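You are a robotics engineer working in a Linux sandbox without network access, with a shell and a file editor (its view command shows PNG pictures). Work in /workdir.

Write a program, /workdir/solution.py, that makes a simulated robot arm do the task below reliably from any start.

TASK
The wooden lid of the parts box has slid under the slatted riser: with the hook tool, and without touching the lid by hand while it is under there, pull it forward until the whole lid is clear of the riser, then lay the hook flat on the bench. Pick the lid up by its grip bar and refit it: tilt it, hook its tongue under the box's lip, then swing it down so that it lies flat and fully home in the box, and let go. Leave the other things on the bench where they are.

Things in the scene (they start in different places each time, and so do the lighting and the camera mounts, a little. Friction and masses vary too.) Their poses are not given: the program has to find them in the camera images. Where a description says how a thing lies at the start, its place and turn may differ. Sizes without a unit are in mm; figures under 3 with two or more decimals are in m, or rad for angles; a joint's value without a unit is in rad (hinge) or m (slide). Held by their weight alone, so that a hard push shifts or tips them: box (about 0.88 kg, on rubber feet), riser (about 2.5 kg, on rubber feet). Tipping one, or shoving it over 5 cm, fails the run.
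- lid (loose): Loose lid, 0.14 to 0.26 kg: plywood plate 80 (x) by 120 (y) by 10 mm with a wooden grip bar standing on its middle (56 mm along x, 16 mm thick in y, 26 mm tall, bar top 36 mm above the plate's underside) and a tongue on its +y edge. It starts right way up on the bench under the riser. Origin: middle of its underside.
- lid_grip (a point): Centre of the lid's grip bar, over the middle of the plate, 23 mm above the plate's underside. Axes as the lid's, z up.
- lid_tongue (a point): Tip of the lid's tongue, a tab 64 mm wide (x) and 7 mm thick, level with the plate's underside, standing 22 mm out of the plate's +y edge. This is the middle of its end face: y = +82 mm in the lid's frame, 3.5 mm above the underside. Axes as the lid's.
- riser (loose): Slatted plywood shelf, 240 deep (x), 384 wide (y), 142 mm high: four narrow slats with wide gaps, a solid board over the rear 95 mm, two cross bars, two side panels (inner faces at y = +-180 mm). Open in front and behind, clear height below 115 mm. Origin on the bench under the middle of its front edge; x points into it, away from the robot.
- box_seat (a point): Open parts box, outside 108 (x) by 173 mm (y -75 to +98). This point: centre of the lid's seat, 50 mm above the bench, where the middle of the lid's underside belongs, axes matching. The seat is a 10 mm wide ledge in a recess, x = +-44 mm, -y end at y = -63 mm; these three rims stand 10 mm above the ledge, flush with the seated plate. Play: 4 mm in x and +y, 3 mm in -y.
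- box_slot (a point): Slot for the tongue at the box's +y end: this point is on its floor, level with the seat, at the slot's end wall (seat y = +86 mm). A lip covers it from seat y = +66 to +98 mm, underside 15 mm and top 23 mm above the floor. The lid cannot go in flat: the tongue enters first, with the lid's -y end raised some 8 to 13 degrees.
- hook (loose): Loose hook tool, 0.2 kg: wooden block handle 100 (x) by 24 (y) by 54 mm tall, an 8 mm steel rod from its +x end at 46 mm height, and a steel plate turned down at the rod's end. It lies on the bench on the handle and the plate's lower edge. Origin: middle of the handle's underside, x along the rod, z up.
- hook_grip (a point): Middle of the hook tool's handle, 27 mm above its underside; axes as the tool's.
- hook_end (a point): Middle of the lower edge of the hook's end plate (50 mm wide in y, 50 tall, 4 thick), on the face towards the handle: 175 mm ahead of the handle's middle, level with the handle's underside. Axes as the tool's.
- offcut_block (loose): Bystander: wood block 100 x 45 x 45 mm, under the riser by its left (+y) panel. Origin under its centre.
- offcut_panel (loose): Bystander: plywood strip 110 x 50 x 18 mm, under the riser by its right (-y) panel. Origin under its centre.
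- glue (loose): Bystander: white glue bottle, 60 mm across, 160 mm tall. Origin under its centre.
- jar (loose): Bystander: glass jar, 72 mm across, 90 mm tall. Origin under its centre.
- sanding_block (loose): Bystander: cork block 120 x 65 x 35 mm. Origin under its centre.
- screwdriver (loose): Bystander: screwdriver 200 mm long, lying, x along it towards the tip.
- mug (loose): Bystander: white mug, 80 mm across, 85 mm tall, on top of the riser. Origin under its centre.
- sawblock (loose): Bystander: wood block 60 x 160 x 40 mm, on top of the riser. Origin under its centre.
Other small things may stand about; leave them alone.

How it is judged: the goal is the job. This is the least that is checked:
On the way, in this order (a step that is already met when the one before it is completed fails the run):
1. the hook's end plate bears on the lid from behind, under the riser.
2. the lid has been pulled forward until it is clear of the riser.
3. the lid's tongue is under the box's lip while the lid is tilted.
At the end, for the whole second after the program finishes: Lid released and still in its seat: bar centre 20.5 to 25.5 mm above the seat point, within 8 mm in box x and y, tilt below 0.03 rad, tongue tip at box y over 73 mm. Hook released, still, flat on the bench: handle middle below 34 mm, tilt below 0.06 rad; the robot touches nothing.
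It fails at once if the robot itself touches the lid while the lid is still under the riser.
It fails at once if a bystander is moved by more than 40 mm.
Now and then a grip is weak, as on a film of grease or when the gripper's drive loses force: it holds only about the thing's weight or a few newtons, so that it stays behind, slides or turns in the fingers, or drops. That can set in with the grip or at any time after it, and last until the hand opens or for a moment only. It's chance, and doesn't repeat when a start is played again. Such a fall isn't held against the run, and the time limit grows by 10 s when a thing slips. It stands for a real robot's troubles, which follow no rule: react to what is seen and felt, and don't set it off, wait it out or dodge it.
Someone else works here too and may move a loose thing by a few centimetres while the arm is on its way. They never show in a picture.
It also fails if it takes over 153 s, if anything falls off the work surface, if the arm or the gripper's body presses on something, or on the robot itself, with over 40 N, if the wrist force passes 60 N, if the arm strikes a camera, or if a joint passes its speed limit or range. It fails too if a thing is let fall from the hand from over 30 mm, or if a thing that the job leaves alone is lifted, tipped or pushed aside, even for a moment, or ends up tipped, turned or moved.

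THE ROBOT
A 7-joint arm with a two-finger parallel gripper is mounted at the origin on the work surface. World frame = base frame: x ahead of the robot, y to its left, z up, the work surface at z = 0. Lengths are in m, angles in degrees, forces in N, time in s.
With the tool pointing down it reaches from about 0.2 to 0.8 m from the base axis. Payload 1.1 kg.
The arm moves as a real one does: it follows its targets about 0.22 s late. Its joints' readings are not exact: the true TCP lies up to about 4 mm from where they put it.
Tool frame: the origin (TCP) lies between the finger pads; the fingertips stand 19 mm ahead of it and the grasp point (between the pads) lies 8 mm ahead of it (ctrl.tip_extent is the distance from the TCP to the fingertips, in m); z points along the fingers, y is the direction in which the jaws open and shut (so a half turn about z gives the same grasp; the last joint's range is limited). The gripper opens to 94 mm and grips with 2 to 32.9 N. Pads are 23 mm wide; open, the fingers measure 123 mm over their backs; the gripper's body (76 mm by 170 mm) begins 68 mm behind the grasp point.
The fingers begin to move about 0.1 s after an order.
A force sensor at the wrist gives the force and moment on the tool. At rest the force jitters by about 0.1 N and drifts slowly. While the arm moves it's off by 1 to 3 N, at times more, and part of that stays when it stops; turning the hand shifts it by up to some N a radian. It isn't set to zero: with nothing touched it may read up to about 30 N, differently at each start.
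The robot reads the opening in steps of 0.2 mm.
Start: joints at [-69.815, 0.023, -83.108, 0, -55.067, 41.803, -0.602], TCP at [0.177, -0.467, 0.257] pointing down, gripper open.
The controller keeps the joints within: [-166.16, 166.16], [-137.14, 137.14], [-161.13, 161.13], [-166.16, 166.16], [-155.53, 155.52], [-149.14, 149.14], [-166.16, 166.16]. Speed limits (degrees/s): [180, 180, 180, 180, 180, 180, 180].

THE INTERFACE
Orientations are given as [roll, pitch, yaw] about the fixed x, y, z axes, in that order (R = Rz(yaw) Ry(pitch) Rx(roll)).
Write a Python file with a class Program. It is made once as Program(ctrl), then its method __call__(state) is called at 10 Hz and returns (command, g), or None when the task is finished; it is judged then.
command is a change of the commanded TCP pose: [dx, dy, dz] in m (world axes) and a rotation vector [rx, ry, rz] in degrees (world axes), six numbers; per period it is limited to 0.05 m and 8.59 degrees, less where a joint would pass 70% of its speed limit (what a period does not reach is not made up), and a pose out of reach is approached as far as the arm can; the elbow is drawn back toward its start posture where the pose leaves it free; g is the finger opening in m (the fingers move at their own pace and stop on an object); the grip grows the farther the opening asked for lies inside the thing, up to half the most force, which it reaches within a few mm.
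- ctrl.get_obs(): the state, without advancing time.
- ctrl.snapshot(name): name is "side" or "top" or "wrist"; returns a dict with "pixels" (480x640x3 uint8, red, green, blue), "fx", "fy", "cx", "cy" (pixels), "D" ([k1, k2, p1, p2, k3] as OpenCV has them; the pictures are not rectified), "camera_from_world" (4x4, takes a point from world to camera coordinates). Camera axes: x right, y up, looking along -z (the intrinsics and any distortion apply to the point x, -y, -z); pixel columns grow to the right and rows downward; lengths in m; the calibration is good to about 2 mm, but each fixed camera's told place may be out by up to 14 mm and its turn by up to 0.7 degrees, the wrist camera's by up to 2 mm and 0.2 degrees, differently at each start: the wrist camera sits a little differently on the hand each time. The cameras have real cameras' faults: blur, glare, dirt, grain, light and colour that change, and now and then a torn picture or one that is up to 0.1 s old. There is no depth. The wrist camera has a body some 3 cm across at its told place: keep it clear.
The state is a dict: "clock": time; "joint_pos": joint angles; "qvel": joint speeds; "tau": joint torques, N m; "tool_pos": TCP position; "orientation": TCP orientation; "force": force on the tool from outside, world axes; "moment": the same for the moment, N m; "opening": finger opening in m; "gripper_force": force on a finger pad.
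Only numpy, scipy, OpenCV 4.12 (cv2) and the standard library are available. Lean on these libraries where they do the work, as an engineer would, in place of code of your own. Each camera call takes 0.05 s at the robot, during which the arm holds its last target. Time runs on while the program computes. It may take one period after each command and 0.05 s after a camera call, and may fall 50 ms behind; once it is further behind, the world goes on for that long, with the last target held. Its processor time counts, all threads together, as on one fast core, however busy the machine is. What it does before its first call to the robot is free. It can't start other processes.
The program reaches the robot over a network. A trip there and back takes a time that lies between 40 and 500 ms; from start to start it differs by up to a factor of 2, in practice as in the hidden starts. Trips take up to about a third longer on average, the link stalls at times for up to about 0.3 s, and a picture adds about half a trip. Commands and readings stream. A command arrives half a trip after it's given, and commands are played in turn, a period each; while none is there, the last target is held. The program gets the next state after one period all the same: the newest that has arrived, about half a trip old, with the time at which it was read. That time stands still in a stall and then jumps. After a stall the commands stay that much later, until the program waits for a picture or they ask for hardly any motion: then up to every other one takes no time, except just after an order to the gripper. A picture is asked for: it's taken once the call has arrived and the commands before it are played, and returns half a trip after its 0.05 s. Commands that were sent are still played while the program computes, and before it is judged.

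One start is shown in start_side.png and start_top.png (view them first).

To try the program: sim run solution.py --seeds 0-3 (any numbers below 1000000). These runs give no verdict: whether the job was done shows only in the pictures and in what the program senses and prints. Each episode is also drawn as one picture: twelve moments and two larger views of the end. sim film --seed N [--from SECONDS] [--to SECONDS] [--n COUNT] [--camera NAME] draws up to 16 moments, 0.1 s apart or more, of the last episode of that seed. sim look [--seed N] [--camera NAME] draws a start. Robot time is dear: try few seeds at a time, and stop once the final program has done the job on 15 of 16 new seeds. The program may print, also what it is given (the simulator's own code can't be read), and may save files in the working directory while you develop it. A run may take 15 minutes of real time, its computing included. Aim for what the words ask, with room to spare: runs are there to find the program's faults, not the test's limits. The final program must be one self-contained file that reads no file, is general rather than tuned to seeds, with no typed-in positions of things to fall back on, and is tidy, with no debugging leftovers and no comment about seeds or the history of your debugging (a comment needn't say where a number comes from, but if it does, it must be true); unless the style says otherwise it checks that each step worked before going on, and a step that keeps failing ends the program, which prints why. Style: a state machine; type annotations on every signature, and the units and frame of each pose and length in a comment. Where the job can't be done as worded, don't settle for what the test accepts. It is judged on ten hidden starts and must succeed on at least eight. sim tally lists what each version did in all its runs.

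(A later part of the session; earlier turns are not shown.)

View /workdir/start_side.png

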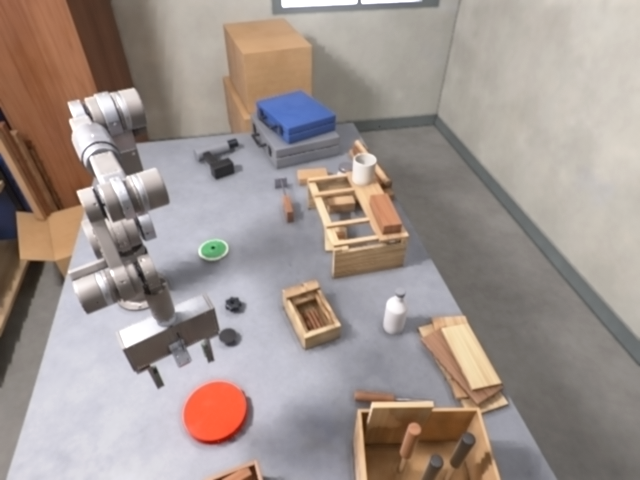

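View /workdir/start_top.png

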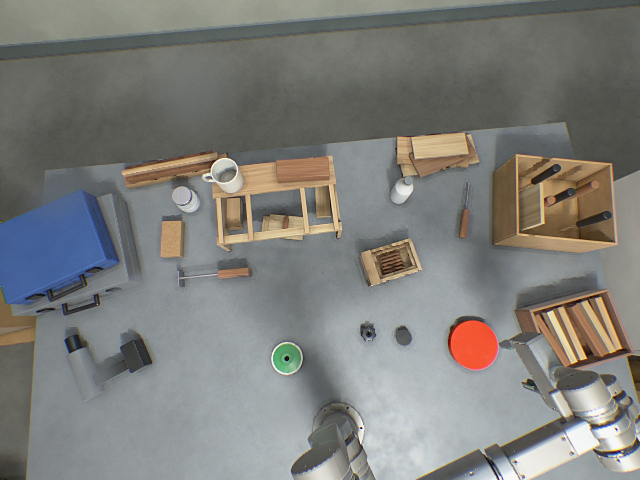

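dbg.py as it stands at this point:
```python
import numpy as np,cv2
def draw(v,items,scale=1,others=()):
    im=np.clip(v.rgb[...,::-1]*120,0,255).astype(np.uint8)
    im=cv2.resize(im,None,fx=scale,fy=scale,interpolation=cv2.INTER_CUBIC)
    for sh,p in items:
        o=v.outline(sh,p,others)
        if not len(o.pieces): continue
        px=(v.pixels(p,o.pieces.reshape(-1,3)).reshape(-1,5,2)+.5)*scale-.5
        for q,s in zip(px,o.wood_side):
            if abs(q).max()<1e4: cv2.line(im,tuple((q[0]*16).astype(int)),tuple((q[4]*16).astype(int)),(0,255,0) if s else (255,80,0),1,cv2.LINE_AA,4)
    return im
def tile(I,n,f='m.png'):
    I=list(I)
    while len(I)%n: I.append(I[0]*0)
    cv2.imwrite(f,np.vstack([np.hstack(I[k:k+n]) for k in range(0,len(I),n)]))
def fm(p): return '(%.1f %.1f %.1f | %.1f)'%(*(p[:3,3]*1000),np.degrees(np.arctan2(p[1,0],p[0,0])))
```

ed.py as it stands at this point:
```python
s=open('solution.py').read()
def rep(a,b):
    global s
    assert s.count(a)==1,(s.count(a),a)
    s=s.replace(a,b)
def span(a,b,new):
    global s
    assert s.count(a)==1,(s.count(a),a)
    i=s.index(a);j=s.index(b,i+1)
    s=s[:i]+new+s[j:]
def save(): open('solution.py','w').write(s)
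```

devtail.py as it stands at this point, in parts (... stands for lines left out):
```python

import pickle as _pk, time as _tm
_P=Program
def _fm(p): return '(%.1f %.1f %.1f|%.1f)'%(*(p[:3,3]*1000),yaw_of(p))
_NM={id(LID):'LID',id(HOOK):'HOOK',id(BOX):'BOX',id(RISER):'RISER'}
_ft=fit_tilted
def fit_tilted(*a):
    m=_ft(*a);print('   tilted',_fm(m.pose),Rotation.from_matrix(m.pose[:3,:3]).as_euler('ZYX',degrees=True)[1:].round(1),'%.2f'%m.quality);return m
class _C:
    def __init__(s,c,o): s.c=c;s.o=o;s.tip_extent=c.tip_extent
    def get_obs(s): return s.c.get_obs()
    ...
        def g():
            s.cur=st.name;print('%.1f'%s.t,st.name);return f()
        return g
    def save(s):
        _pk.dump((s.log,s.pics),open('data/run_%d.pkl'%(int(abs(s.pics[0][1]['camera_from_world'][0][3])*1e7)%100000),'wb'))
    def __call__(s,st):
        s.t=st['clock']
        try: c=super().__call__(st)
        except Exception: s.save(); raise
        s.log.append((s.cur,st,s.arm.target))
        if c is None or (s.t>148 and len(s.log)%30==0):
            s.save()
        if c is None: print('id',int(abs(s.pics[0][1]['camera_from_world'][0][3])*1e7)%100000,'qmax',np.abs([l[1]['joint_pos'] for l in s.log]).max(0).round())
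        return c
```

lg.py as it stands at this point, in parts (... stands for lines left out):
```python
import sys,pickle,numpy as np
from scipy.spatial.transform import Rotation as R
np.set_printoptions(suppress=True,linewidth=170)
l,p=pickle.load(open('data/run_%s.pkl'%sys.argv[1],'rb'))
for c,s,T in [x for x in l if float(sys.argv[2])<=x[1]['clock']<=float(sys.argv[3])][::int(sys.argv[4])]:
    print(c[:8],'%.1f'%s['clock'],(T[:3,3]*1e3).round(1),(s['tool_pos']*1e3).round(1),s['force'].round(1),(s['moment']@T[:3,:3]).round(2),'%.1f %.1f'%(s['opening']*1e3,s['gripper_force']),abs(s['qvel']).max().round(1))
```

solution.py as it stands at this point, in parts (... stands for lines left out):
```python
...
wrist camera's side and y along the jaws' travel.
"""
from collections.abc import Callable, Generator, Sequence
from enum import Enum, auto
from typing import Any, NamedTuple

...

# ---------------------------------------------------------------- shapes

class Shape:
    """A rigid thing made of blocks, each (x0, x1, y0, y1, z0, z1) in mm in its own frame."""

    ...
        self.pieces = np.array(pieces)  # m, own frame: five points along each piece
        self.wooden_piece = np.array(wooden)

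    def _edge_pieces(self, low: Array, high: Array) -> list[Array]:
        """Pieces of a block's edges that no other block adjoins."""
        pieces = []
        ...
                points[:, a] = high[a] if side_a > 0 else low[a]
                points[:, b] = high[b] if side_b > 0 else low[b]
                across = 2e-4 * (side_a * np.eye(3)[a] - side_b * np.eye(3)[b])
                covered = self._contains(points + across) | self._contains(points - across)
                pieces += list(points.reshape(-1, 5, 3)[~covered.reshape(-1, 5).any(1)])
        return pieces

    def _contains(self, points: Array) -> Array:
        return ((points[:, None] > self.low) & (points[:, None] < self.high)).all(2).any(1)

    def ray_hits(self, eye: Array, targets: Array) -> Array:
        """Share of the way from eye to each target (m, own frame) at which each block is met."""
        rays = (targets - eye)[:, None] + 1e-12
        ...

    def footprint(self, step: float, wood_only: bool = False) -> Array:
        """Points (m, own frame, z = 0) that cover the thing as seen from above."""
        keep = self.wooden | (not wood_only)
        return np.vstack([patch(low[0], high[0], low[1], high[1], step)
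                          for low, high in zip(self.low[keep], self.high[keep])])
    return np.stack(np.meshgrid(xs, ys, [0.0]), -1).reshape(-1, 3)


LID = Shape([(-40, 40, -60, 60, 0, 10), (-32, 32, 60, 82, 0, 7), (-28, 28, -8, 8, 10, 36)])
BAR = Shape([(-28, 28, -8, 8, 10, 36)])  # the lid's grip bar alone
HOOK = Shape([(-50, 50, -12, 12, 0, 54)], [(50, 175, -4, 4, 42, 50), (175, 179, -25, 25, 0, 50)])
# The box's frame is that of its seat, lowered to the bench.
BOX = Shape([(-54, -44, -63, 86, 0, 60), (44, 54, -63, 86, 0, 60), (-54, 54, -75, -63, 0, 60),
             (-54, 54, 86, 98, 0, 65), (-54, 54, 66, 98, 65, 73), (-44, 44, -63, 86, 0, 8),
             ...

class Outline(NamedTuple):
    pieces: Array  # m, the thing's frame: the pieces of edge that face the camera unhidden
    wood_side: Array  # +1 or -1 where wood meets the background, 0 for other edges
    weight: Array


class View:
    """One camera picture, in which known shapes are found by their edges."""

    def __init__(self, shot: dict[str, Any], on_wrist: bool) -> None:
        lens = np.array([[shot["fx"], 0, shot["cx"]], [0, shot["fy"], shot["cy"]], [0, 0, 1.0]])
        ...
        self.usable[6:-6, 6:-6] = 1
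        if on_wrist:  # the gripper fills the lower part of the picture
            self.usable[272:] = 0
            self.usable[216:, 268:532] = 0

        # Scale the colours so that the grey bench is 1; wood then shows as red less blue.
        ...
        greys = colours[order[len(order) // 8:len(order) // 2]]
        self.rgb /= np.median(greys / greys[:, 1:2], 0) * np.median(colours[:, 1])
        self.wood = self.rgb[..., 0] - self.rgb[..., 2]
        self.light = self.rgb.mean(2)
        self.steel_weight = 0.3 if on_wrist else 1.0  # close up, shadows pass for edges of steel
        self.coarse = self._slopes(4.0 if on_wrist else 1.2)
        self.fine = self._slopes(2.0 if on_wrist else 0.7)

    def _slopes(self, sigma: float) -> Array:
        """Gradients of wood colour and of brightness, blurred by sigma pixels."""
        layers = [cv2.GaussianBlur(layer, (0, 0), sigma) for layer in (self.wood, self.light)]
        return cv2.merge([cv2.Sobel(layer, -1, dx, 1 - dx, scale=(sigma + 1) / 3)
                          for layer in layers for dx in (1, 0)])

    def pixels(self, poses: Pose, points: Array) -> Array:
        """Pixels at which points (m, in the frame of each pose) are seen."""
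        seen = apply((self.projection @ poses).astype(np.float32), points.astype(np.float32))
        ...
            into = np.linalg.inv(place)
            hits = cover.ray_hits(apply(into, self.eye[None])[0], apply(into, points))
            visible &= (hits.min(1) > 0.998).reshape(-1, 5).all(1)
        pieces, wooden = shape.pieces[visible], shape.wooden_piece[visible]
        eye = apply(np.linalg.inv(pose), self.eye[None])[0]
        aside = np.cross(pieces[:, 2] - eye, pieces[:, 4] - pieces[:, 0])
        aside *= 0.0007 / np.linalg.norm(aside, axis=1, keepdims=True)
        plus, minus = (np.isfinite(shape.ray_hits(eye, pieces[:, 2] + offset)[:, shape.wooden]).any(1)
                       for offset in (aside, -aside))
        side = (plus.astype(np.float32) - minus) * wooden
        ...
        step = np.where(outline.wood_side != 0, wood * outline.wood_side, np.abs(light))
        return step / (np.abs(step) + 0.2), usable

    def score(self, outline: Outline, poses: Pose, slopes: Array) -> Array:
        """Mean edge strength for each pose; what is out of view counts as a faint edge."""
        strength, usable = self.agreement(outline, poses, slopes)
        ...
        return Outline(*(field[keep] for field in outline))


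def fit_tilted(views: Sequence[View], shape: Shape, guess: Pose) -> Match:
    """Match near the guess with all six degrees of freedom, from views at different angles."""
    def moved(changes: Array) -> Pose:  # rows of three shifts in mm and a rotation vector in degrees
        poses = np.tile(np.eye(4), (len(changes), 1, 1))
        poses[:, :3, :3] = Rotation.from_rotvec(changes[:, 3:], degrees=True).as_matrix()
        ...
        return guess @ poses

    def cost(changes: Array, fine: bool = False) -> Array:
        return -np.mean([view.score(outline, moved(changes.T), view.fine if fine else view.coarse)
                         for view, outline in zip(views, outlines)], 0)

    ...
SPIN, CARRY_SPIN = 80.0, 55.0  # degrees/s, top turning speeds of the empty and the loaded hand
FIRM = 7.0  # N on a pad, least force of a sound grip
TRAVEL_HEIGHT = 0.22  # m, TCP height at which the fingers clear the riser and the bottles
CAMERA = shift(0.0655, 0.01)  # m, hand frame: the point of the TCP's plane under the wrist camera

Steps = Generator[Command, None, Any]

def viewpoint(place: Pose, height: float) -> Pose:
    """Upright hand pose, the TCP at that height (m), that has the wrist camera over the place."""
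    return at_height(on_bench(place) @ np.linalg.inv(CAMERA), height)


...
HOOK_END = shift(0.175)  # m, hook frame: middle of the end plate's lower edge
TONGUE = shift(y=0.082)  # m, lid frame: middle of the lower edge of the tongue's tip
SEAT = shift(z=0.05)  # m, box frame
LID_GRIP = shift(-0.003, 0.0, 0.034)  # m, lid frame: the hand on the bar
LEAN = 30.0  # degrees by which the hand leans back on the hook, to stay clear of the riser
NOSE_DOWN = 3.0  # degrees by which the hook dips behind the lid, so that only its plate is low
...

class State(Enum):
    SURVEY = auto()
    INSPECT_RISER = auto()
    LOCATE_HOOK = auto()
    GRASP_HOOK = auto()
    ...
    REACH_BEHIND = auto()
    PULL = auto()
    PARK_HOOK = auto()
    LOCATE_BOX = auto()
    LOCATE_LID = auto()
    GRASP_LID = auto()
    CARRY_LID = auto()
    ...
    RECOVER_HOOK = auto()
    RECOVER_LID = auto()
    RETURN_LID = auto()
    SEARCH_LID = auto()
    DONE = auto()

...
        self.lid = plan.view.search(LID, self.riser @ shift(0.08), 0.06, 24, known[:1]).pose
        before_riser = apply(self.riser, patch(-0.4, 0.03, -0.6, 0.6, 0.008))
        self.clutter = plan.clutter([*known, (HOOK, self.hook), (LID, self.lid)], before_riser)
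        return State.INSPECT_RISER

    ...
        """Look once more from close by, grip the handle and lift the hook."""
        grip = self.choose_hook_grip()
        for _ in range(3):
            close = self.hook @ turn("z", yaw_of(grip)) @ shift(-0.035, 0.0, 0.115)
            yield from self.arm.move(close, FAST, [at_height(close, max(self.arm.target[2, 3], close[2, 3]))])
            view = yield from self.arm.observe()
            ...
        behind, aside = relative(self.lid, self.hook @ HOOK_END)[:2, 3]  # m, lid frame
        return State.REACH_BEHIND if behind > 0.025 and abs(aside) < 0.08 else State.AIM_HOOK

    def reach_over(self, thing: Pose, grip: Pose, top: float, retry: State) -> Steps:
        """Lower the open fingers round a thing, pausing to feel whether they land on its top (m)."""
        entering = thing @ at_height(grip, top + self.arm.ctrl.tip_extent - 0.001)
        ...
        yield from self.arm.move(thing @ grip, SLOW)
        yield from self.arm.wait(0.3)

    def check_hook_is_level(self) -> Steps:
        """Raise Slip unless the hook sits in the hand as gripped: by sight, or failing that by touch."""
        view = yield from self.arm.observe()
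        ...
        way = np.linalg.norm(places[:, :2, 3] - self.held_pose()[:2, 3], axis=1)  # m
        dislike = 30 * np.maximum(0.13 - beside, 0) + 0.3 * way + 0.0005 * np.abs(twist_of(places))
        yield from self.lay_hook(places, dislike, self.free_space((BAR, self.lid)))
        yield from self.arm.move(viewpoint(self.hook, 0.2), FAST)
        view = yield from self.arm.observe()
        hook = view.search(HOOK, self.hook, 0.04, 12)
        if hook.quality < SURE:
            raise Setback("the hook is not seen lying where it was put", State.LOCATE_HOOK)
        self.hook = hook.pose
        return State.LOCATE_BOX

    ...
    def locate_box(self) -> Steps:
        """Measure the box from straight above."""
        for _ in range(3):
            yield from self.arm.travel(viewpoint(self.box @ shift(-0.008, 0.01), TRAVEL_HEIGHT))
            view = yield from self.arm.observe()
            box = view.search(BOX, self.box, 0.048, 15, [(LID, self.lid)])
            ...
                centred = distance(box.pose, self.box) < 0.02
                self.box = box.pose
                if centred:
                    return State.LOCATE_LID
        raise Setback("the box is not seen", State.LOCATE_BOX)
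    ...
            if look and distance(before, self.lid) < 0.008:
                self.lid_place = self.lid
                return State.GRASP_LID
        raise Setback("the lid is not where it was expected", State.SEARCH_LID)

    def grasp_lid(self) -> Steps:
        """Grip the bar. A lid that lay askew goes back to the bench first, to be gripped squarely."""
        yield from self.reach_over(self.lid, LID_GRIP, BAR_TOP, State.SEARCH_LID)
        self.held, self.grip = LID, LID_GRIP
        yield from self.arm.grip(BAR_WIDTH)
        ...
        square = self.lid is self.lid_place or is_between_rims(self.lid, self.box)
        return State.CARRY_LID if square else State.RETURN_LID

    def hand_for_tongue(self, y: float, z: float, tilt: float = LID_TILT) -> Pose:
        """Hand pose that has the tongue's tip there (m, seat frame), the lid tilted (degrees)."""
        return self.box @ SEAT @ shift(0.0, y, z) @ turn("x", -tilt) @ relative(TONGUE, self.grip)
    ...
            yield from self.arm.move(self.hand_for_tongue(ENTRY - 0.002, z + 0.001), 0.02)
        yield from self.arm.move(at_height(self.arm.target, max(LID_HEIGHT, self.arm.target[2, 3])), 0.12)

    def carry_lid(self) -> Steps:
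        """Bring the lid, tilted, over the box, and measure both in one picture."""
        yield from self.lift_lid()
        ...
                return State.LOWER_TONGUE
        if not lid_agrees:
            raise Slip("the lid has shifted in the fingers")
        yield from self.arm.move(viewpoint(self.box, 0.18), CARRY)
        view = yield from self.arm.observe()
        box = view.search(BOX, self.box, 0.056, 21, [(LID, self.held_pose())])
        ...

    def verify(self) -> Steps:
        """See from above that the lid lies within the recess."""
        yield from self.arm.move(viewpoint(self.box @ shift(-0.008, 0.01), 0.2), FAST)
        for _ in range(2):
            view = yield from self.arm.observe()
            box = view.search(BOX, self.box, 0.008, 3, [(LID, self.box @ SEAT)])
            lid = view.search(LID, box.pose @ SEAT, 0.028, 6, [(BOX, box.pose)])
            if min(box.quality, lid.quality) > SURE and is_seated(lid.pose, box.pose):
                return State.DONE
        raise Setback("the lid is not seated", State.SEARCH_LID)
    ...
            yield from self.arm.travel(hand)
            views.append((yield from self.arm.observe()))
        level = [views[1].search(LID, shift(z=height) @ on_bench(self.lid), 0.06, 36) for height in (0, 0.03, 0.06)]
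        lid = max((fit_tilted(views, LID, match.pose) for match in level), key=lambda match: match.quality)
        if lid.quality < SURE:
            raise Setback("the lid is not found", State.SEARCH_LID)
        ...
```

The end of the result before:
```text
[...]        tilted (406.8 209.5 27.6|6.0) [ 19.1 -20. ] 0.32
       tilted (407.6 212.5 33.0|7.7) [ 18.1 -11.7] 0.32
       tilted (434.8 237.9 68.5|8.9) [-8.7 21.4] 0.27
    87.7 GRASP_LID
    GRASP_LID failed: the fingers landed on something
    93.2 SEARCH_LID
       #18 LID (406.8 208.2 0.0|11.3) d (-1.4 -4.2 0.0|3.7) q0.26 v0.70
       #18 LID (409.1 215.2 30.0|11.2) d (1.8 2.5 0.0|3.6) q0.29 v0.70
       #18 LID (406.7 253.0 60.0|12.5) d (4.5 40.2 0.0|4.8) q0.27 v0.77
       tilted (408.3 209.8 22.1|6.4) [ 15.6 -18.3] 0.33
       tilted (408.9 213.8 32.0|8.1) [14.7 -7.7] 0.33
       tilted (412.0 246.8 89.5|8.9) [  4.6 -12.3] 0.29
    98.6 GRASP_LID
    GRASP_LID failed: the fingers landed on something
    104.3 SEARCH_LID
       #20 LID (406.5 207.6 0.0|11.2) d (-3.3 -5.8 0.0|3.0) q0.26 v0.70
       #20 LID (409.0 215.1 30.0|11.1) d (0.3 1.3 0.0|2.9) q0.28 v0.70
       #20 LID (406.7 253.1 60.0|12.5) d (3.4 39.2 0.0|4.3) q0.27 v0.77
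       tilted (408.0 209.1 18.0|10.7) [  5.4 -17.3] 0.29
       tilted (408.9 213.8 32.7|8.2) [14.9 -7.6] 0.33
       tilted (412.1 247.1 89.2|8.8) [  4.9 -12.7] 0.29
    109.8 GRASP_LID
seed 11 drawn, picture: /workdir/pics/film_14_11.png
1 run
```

```bash
cd /workdir; ls -t data/run_* | head -4; cat > t2.py <<'E'
import sys,pickle,glob,os,solution as S
from dbg import *
I=[]
for f in sorted(glob.glob('data/run_*'),key=os.path.getmtime)[-4:]:
    l,p=pickle.load(open(f,'rb'))
    for st,raw in (('LOCATE_LID',0),('CARRY_LID',0),('CARRY_LID',1),('VERIFY',0),('VERIFY',1),('SEARCH_LID',1)):
        c=[x for x in p if x[2]==st] or [x for x in p if x[2]==('LOCATE_BOX' if raw else 'INSPECT_RISER')]
        n,d,cur,t,ms=c[0]
        im=d['pixels'][:280,:,::-1].copy() if raw else draw(S.View(d,True),[(getattr(S,m[0]),m[5][0]) for m in ms if m[0]=='LID'])[:280].copy()
        I.append(cv2.putText(im,f[5:]+cur,(5,270),0,.6,(0,255,255),2))
tile(I,3)
E
python3 t2.py
```

View /workdir/m.png

```text
data/run_81442.pkl
data/run_5825.pkl
data/run_60844.pkl
data/run_75901.pkl
```

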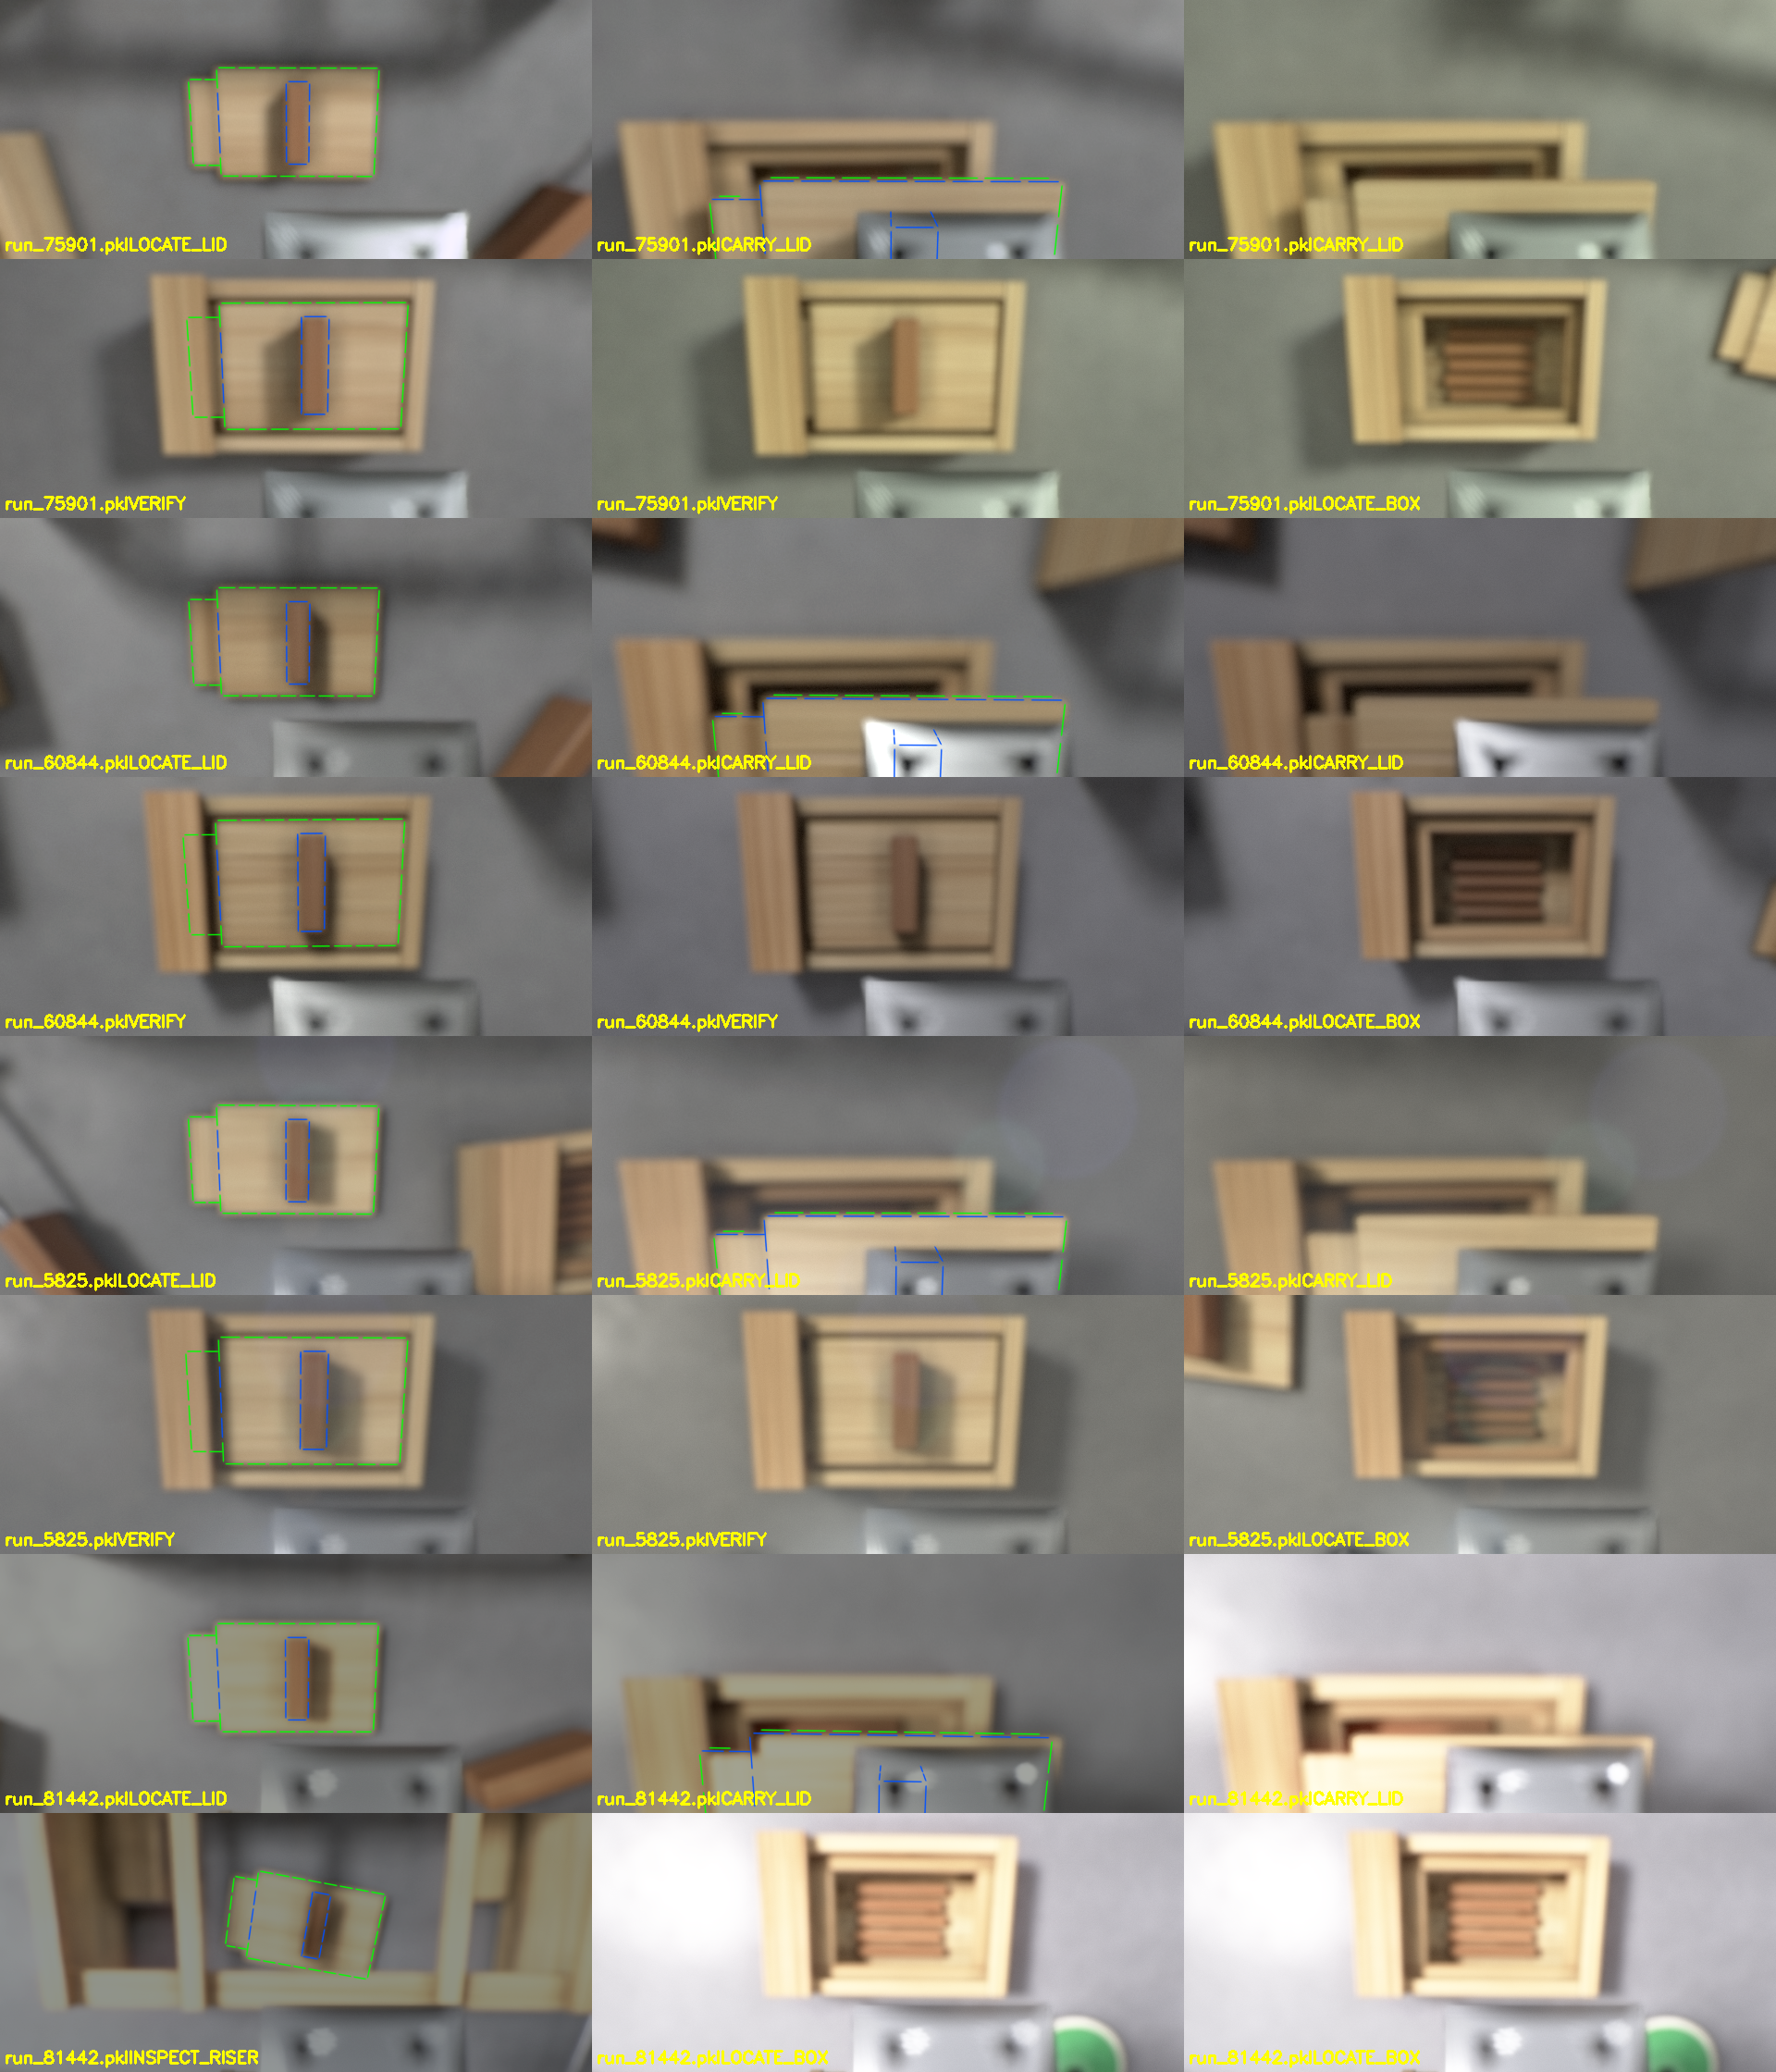

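```bash
cd /workdir; python3 - <<'E'
from ed import *
span("class Shape:","    def _edge_pieces",'''class Material(IntEnum):
    WOOD = auto()
    RED_WOOD = auto()  # the lid's bar, which stands out against its pale plate
    STEEL = auto()


class Shape:
    """A rigid thing made of blocks, each (x0, x1, y0, y1, z0, z1) in mm in its own frame."""

    PIECE = 0.016  # m, longest piece into which an edge is cut

    def __init__(self, wood: Sequence[tuple], red_wood: Sequence[tuple] = (),
                 steel: Sequence[tuple] = ()) -> None:
        blocks = np.array([*wood, *red_wood, *steel]).reshape(-1, 3, 2) / 1000.0
        self.low, self.high = blocks[..., 0], blocks[..., 1]  # m, own frame
        self.material = np.repeat(list(Material), [len(wood), len(red_wood), len(steel)])
        pieces = [self._edge_pieces(low, high) for low, high in zip(self.low, self.high)]
        self.pieces = np.array(sum(pieces, []))  # m, own frame: five points along each piece
        self.piece_material = np.repeat(self.material, [len(found) for found in pieces])

''')
s_=open('solution.py').read()
rep("self._contains(points + across) | self._contains(points - across)","self.contains(points + across) | self.contains(points - across)")
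span("    def _contains","    def ray_hits",'''    def contains(self, points: Array, depth: float = 0.0) -> Array:
        """Which of the points (m, own frame) lie more than that depth (m) inside a block."""
        points = points[..., None, :]
        return ((points > self.low + depth) & (points < self.high - depth)).all(-1).any(-1)

''')
rep("keep = self.wooden | (not wood_only)","keep = (self.material != Material.STEEL) | (not wood_only)")
span("LID = Shape(","# The box's frame",'''BAR_BLOCK = (-28, 28, -8, 8, 10, 36)
BAR = Shape([BAR_BLOCK])
LID = Shape([(-40, 40, -60, 60, 0, 10), (-32, 32, 60, 82, 0, 7)], red_wood=[BAR_BLOCK])
HOOK = Shape([(-50, 50, -12, 12, 0, 54)], steel=[(50, 175, -4, 4, 42, 50), (175, 179, -25, 25, 0, 50)])
''')
rep("from enum import Enum, auto","from enum import Enum, IntEnum, auto")
span("    wood_side: Array","\n\nclass View",'''    wood_side: Array  # +1 or -1 where wood meets the background, otherwise 0
    red_side: Array  # +1 or -1 where red wood meets anything else, otherwise 0
    weight: Array
''')
rep("self.usable[216:, 268:532] = 0","self.usable[202:, 258:532] = 0")
rep("        self.light = self.rgb.mean(2)\n","        self.red = 3.0 * np.log((self.rgb[..., 0] + 0.15) / (self.rgb[..., 1] + 0.15))\n        self.light = self.rgb.mean(2)\n")
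span("    def _slopes","    def pixels",'''    def _slopes(self, sigma: float) -> list[Array]:
        """Gradient images of wood colour, redness and brightness, blurred by sigma pixels."""
        layers = [cv2.GaussianBlur(layer, (0, 0), sigma) for layer in (self.wood, self.red, self.light)]
        return [cv2.merge([cv2.Sobel(layer, -1, dx, 1 - dx, scale=(sigma + 1) / 3) for dx in (1, 0)])
                for layer in layers]

''')
rep("pieces, wooden = shape.pieces[visible], shape.wooden_piece[visible]","pieces, material = shape.pieces[visible], shape.piece_material[visible]")
span("        plus, minus = (np","    def score(",'''        plus, minus = (np.isfinite(shape.ray_hits(eye, pieces[:, 2] + offset)) for offset in (aside, -aside))

        def side_of(blocks: Array) -> Array:
            return plus[:, blocks].any(1).astype(np.float32) - minus[:, blocks].any(1)

        wood = side_of(shape.material != Material.STEEL) * (material == Material.WOOD)
        red = side_of(shape.material == Material.RED_WOOD) * (material == Material.RED_WOOD)
        weight = np.select([wood != 0, red != 0, material == Material.STEEL], [1.0, 2.0, self.steel_weight], 0.6)
        return Outline(pieces, wood, red, weight)

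    def agreement(self, outline: Outline, poses: Pose, slopes: list[Array]) -> tuple[Array, Array]:
        """For each pose and piece of edge: its strength (up to 1) and how far it is in view."""
        pixels = self.pixels(poses, outline.pieces.reshape(-1, 3))
        size = (len(outline.pieces), len(poses))
        *sampled, usable = (cv2.resize(cv2.remap(layer, pixels, None, cv2.INTER_LINEAR), size,
                                       interpolation=cv2.INTER_AREA) for layer in (*slopes, self.usable))
        along = pixels[:, 4::5] - pixels[:, ::5]
        along /= np.hypot(along[..., :1], along[..., 1:]) + 1e-6
        wood, red, light = (slope[..., 1] * along[..., 0] - slope[..., 0] * along[..., 1] for slope in sampled)
        plain = (outline.wood_side == 0) & (outline.red_side == 0)
        step = wood * outline.wood_side + red * outline.red_side + np.abs(light) * plain
        return step / (np.abs(step) + 0.2), usable

''')
rep("def score(self, outline: Outline, poses: Pose, slopes: Array)","def score(self, outline: Outline, poses: Pose, slopes: list[Array])")
rep('''def fit_tilted(views: Sequence[View], shape: Shape, guess: Pose) -> Match:
    """Match near the guess with all six degrees of freedom, from views at different angles."""
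''','''def fit_tilted(views: Sequence[View], shape: Shape, guess: Pose, support: Placed) -> Match:
    """Match near the guess in six degrees of freedom, sunk neither into the bench nor into the support."""
    underside = shape.footprint(0.016) + [0.0, 0.0, 0.002]  # m, own frame

''')
span("        return -np.mean([view.score(outline, moved","    rough =",'''        poses = moved(changes.T)
        sunk = (support[0].contains(apply(relative(support[1], poses), underside), 0.001)
                | (apply(poses, underside)[..., 2] < -0.001))
        return 0.5 * sunk.mean(1) - np.mean([view.score(outline, poses, view.fine if fine else view.coarse)
                                             for view, outline in zip(views, outlines)], 0)

    outlines = [view.outline(shape, guess, ()) for view in views]
''')
rep("CAMERA = shift(0.0655, 0.01)  # m, hand frame: the point of the TCP's plane under the wrist camera","SIGHT = shift(0.077, 0.01)  # m, hand frame: above the middle of what the wrist camera sees freely")
rep("np.linalg.inv(CAMERA)","np.linalg.inv(SIGHT)")
rep("self.box @ shift(-0.008, 0.01), TRAVEL_HEIGHT)","self.box @ shift(y=0.01), 0.23)")
rep("self.box @ shift(-0.008, 0.01), 0.2)","self.box @ shift(y=0.01), TRAVEL_HEIGHT)")
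rep("viewpoint(self.hook, 0.2)","viewpoint(self.hook @ shift(0.005), 0.21)")
rep("shift(-0.035, 0.0, 0.115)","shift(-0.04, 0.0, 0.115)")
rep("LID_GRIP = shift(-0.003,","LID_GRIP = shift(-0.009,")
span("    def carry_lid","        yield from self.arm.move(viewpoint(self.box, 0.18)",'''    def measure_held_lid(self) -> Steps:
        """See the lid in the hand against the bench. This takes out the wrist camera's own error."""
        view = yield from self.arm.observe()
        lid = view.search(LID, self.held_pose(), 0.012, 0)
        x, y, _ = relative(self.held_pose(), lid.pose)[:3, 3]
        if lid.quality < 0.7 * SURE or max(abs(x), abs(y)) > 0.005:
            raise Slip("the lid has shifted in the fingers")
        self.grip = shift(-x, -np.clip(y, -0.002, 0.002)) @ self.grip

    def carry_lid(self) -> Steps:
        """Bring the lid, tilted, over the box, and see that the box is still where it was."""
        yield from self.lift_lid()
        yield from self.arm.move(shift(*self.box[:3, 0] * -0.008) @ self.hand_for_tongue(ENTRY, 0.036), CARRY)
        for _ in range(2):
            view = yield from self.arm.observe()
            box = view.search(BOX, self.box, 0.004, 0, [(LID, self.held_pose())])
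            if box.quality > SURE and distance(box.pose, self.box) < 0.004:
                self.box = box.pose
                return State.LOWER_TONGUE
''')
span("        yield from self.reach_over(self.lid","    def hand_for_tongue",'''        from_bench = np.array_equal(self.lid, self.lid_place)
        self.grip = LID_GRIP if from_bench else shift(z=0.003) @ LID_GRIP
        yield from self.reach_over(self.lid, self.grip, BAR_TOP, State.SEARCH_LID, wary=not from_bench)
        self.held = LID
        yield from self.arm.grip(BAR_WIDTH)
        along, _, height = relative(self.lid, self.arm.pose)[:3, 3]  # the jaws centre the bar in y
        self.grip = shift(along, 0.0, height)
        if from_bench:
            yield from self.arm.move(shift(z=0.025) @ self.arm.target, SLOW)
            yield from self.measure_held_lid()
        return State.CARRY_LID if from_bench or is_between_rims(self.lid, self.box) else State.RETURN_LID

''')
span("    def reach_over","    def check_hook_is_level",'''    def reach_over(self, thing: Pose, grip: Pose, top: float, retry: State, wary: bool = False) -> Steps:
        """Lower the open fingers to the grip (thing's frame), feeling whether they land on its top (m).

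        When wary, the pose is less certain and the fingers feel their way all the way down.
        """
        entering = at_height(grip, top + self.arm.ctrl.tip_extent + (0.006 if wary else -0.001))
        above = thing @ at_height(grip, top + 0.04)
        yield from self.arm.move(above, CARRY)
        yield from self.arm.move(thing @ entering, SLOW)
        free = self.arm.recent("force", 5)
        yield from self.arm.settle()
        landed = self.arm.recent("force", 1)[2] - free[2] > 8.0
        if wary and not landed:
            contact = yield from self.arm.feel(thing @ grip, 1.25 * CREEP, 2.5)
            landed = contact is not None and distance(contact, thing @ grip) > 0.006
        elif not landed:
            yield from self.arm.move(thing @ grip, SLOW)
        if landed:
            yield from self.arm.move(above, SLOW)
            raise Setback("the fingers landed on something", retry)
        yield from self.arm.wait(0.3)

''')
rep("fit_tilted(views, LID, match.pose) for match in level), key=lambda match: match.quality)","fit_tilted(views, LID, match.pose, (BOX, self.box)) for match in level),\n                  key=lambda match: match.quality)")
rep("            if min(box.quality, lid.quality) > SURE and is_seated","            if min(box.quality, lid.quality) > 0.7 * SURE and is_seated")
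save()
d=open('devtail.py').read()
i=d.index("    def save(s)")
d=d[:i]+'''    def save(s):
        s.id=int(abs(s.pics[0][1]['camera_from_world'][0][3])*1e7)%100000
        if s.n==(0,0): print('id',s.id)
        with open('data/run_%d.pkl'%s.id,'wb' if s.n==(0,0) else 'ab') as f: _pk.dump((s.log[s.n[0]:],s.pics[s.n[1]:]),f)
        s.n=(len(s.log),len(s.pics))
    n=(0,0)
    def __call__(s,st):
        s.t=st['clock']
        try: c=super().__call__(st)
        except Exception: s.save(); raise
        s.log.append((s.cur,st,s.arm.target))
        if s.pics and (c is None or len(s.log)%10==0): s.save()
        if c is None: print('qmax',np.abs([l[1]['joint_pos'] for l in s.log]).max(0).round())
        return c
'''
open('devtail.py','w').write(d)
open('dbg.py','a').write('''
import pickle
def load(i):
    L,P=[],[]
    with open(i if '/' in str(i) else 'data/run_%s.pkl'%i,'rb') as f:
        while f.peek(1): l,p=pickle.load(f);L+=l;P+=p
    return L,P
''')
E
sed -i "s|pickle.load(open('data/run_%s.pkl'%sys.argv\[1\],'rb'))|__import__('dbg').load(sys.argv[1])|" lg.py show.py
cat > replay.py <<'E'
import sys,glob,solution as S
from dbg import *
I=[]
for f in sorted(glob.glob('data/run_*')):
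    l,p=load(f)
    for i,(n,d,cur,t,ms) in enumerate(p[:18]):
        for nm,g,r,sw,o,m in ms:
            if nm==sys.argv[1] and cur in sys.argv[2:]:
                v=S.View(d,True);k=v.search(getattr(S,nm),g,r,sw,[(getattr(S,a),b) for a,b in o])
                print(f[9:-4],i,cur,'guess',fm(S.relative(g,k.pose)),'old',fm(S.relative(m[0],k.pose)),'%.2f -> %.2f'%(m[1],k.quality))
                if cur in('VERIFY','INSPECT_RISER'): I.append(np.clip(v.red[:280]*200,0,255).astype(np.uint8))
tile(I,3)
E
python3 replay.py LID VERIFY INSPECT_RISER LOCATE_LID AIM_HOOK PULL
```

View /workdir/m.png

```text
46959 2 INSPECT_RISER guess (4.7 -2.1 0.0 | 1.4) old (-0.6 -1.0 0.0 | -0.7) 0.39 -> 0.46
46959 9 AIM_HOOK guess (-0.6 -0.2 0.0 | -0.0) old (1.2 1.4 0.0 | 0.1) 0.50 -> 0.53
46959 10 PULL guess (5.8 -0.8 0.0 | 0.1) old (-0.0 0.1 0.0 | -0.5) 0.53 -> 0.56
46959 13 LOCATE_LID guess (-1.2 -0.1 0.0 | -0.8) old (-0.3 -1.6 0.0 | -0.3) 0.54 -> 0.58
46959 16 VERIFY guess (0.8 -0.1 0.0 | 0.1) old (-0.1 -1.0 0.0 | 0.1) 0.38 -> 0.50
5825 2 INSPECT_RISER guess (-3.5 1.7 0.0 | -11.3) old (-1.2 -1.1 0.0 | -1.1) 0.48 -> 0.51
5825 8 AIM_HOOK guess (2.9 -1.7 0.0 | 0.3) old (0.6 -1.6 0.0 | 1.3) 0.49 -> 0.49
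5825 9 PULL guess (6.5 -4.0 0.0 | 1.2) old (1.4 -0.2 0.0 | 1.2) 0.44 -> 0.36
5825 12 LOCATE_LID guess (-1.7 -0.9 0.0 | -0.2) old (0.1 -0.5 0.0 | 0.1) 0.54 -> 0.57
5825 13 LOCATE_LID guess (0.9 -0.6 0.0 | 0.3) old (0.6 -0.3 0.0 | 0.3) 0.50 -> 0.53
5825 15 VERIFY guess (0.8 0.1 0.0 | -0.0) old (0.1 -0.3 0.0 | 0.2) 0.38 -> 0.47
60844 2 INSPECT_RISER guess (-5.2 -3.5 0.0 | -7.7) old (-1.1 -1.2 0.0 | -0.7) 0.47 -> 0.50
60844 6 AIM_HOOK guess (1.3 -2.3 0.0 | -0.7) old (0.5 -0.1 0.0 | 0.3) 0.49 -> 0.48
60844 7 PULL guess (5.2 -2.6 0.0 | 1.0) old (1.4 -2.4 0.0 | 1.1) 0.45 -> 0.34
60844 10 LOCATE_LID guess (-1.8 -1.9 0.0 | 0.1) old (0.4 -1.1 0.0 | 0.2) 0.52 -> 0.54
60844 11 LOCATE_LID guess (1.3 -1.3 0.0 | 0.6) old (0.4 -0.6 0.0 | 0.2) 0.47 -> 0.49
60844 13 VERIFY guess (0.4 -3.0 0.0 | 0.4) old (-0.3 -1.1 0.0 | 0.3) 0.40 -> 0.43
75901 2 INSPECT_RISER guess (-2.4 6.2 0.0 | 9.3) old (-0.2 0.7 0.0 | -0.5) 0.41 -> 0.49
75901 8 AIM_HOOK guess (2.1 0.6 0.0 | 0.6) old (1.2 0.6 0.0 | 0.7) 0.52 -> 0.52
75901 9 PULL guess (4.4 1.0 0.0 | 0.5) old (0.8 0.4 0.0 | 0.5) 0.50 -> 0.52
75901 12 LOCATE_LID guess (-1.3 0.3 0.0 | -0.0) old (-0.4 1.0 0.0 | 0.1) 0.52 -> 0.56
75901 13 LOCATE_LID guess (0.2 1.3 0.0 | 0.3) old (0.3 1.0 0.0 | 0.3) 0.47 -> 0.51
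75901 15 VERIFY guess (0.7 0.7 0.0 | -0.1) old (-0.0 0.7 0.0 | -0.2) 0.36 -> 0.47
81442 2 INSPECT_RISER guess (-2.4 -2.5 0.0 | -9.7) old (0.1 -0.3 0.0 | -0.0) 0.39 -> 0.48
81442 6 AIM_HOOK guess (2.5 2.2 0.0 | -0.6) old (0.0 0.6 0.0 | 0.0) 0.50 -> 0.50
81442 7 PULL guess (5.4 -8.3 0.0 | 0.1) old (0.3 0.0 0.0 | -0.1) 0.44 -> 0.47
81442 10 LOCATE_LID guess (-2.2 -1.0 0.0 | 0.1) old (0.0 -0.8 0.0 | 0.1) 0.35 -> 0.43
81442 11 LOCATE_LID guess (1.0 -1.4 0.0 | 0.5) old (0.2 -0.7 0.0 | 0.1) 0.35 -> 0.41
81442 14 LOCATE_LID guess (-0.6 1.1 0.0 | 0.0) old (-0.0 -0.6 0.0 | 0.1) 0.39 -> 0.46
81442 15 LOCATE_LID guess (0.9 -1.5 0.0 | 0.6) old (0.3 -0.8 0.0 | 0.0) 0.35 -> 0.41
```

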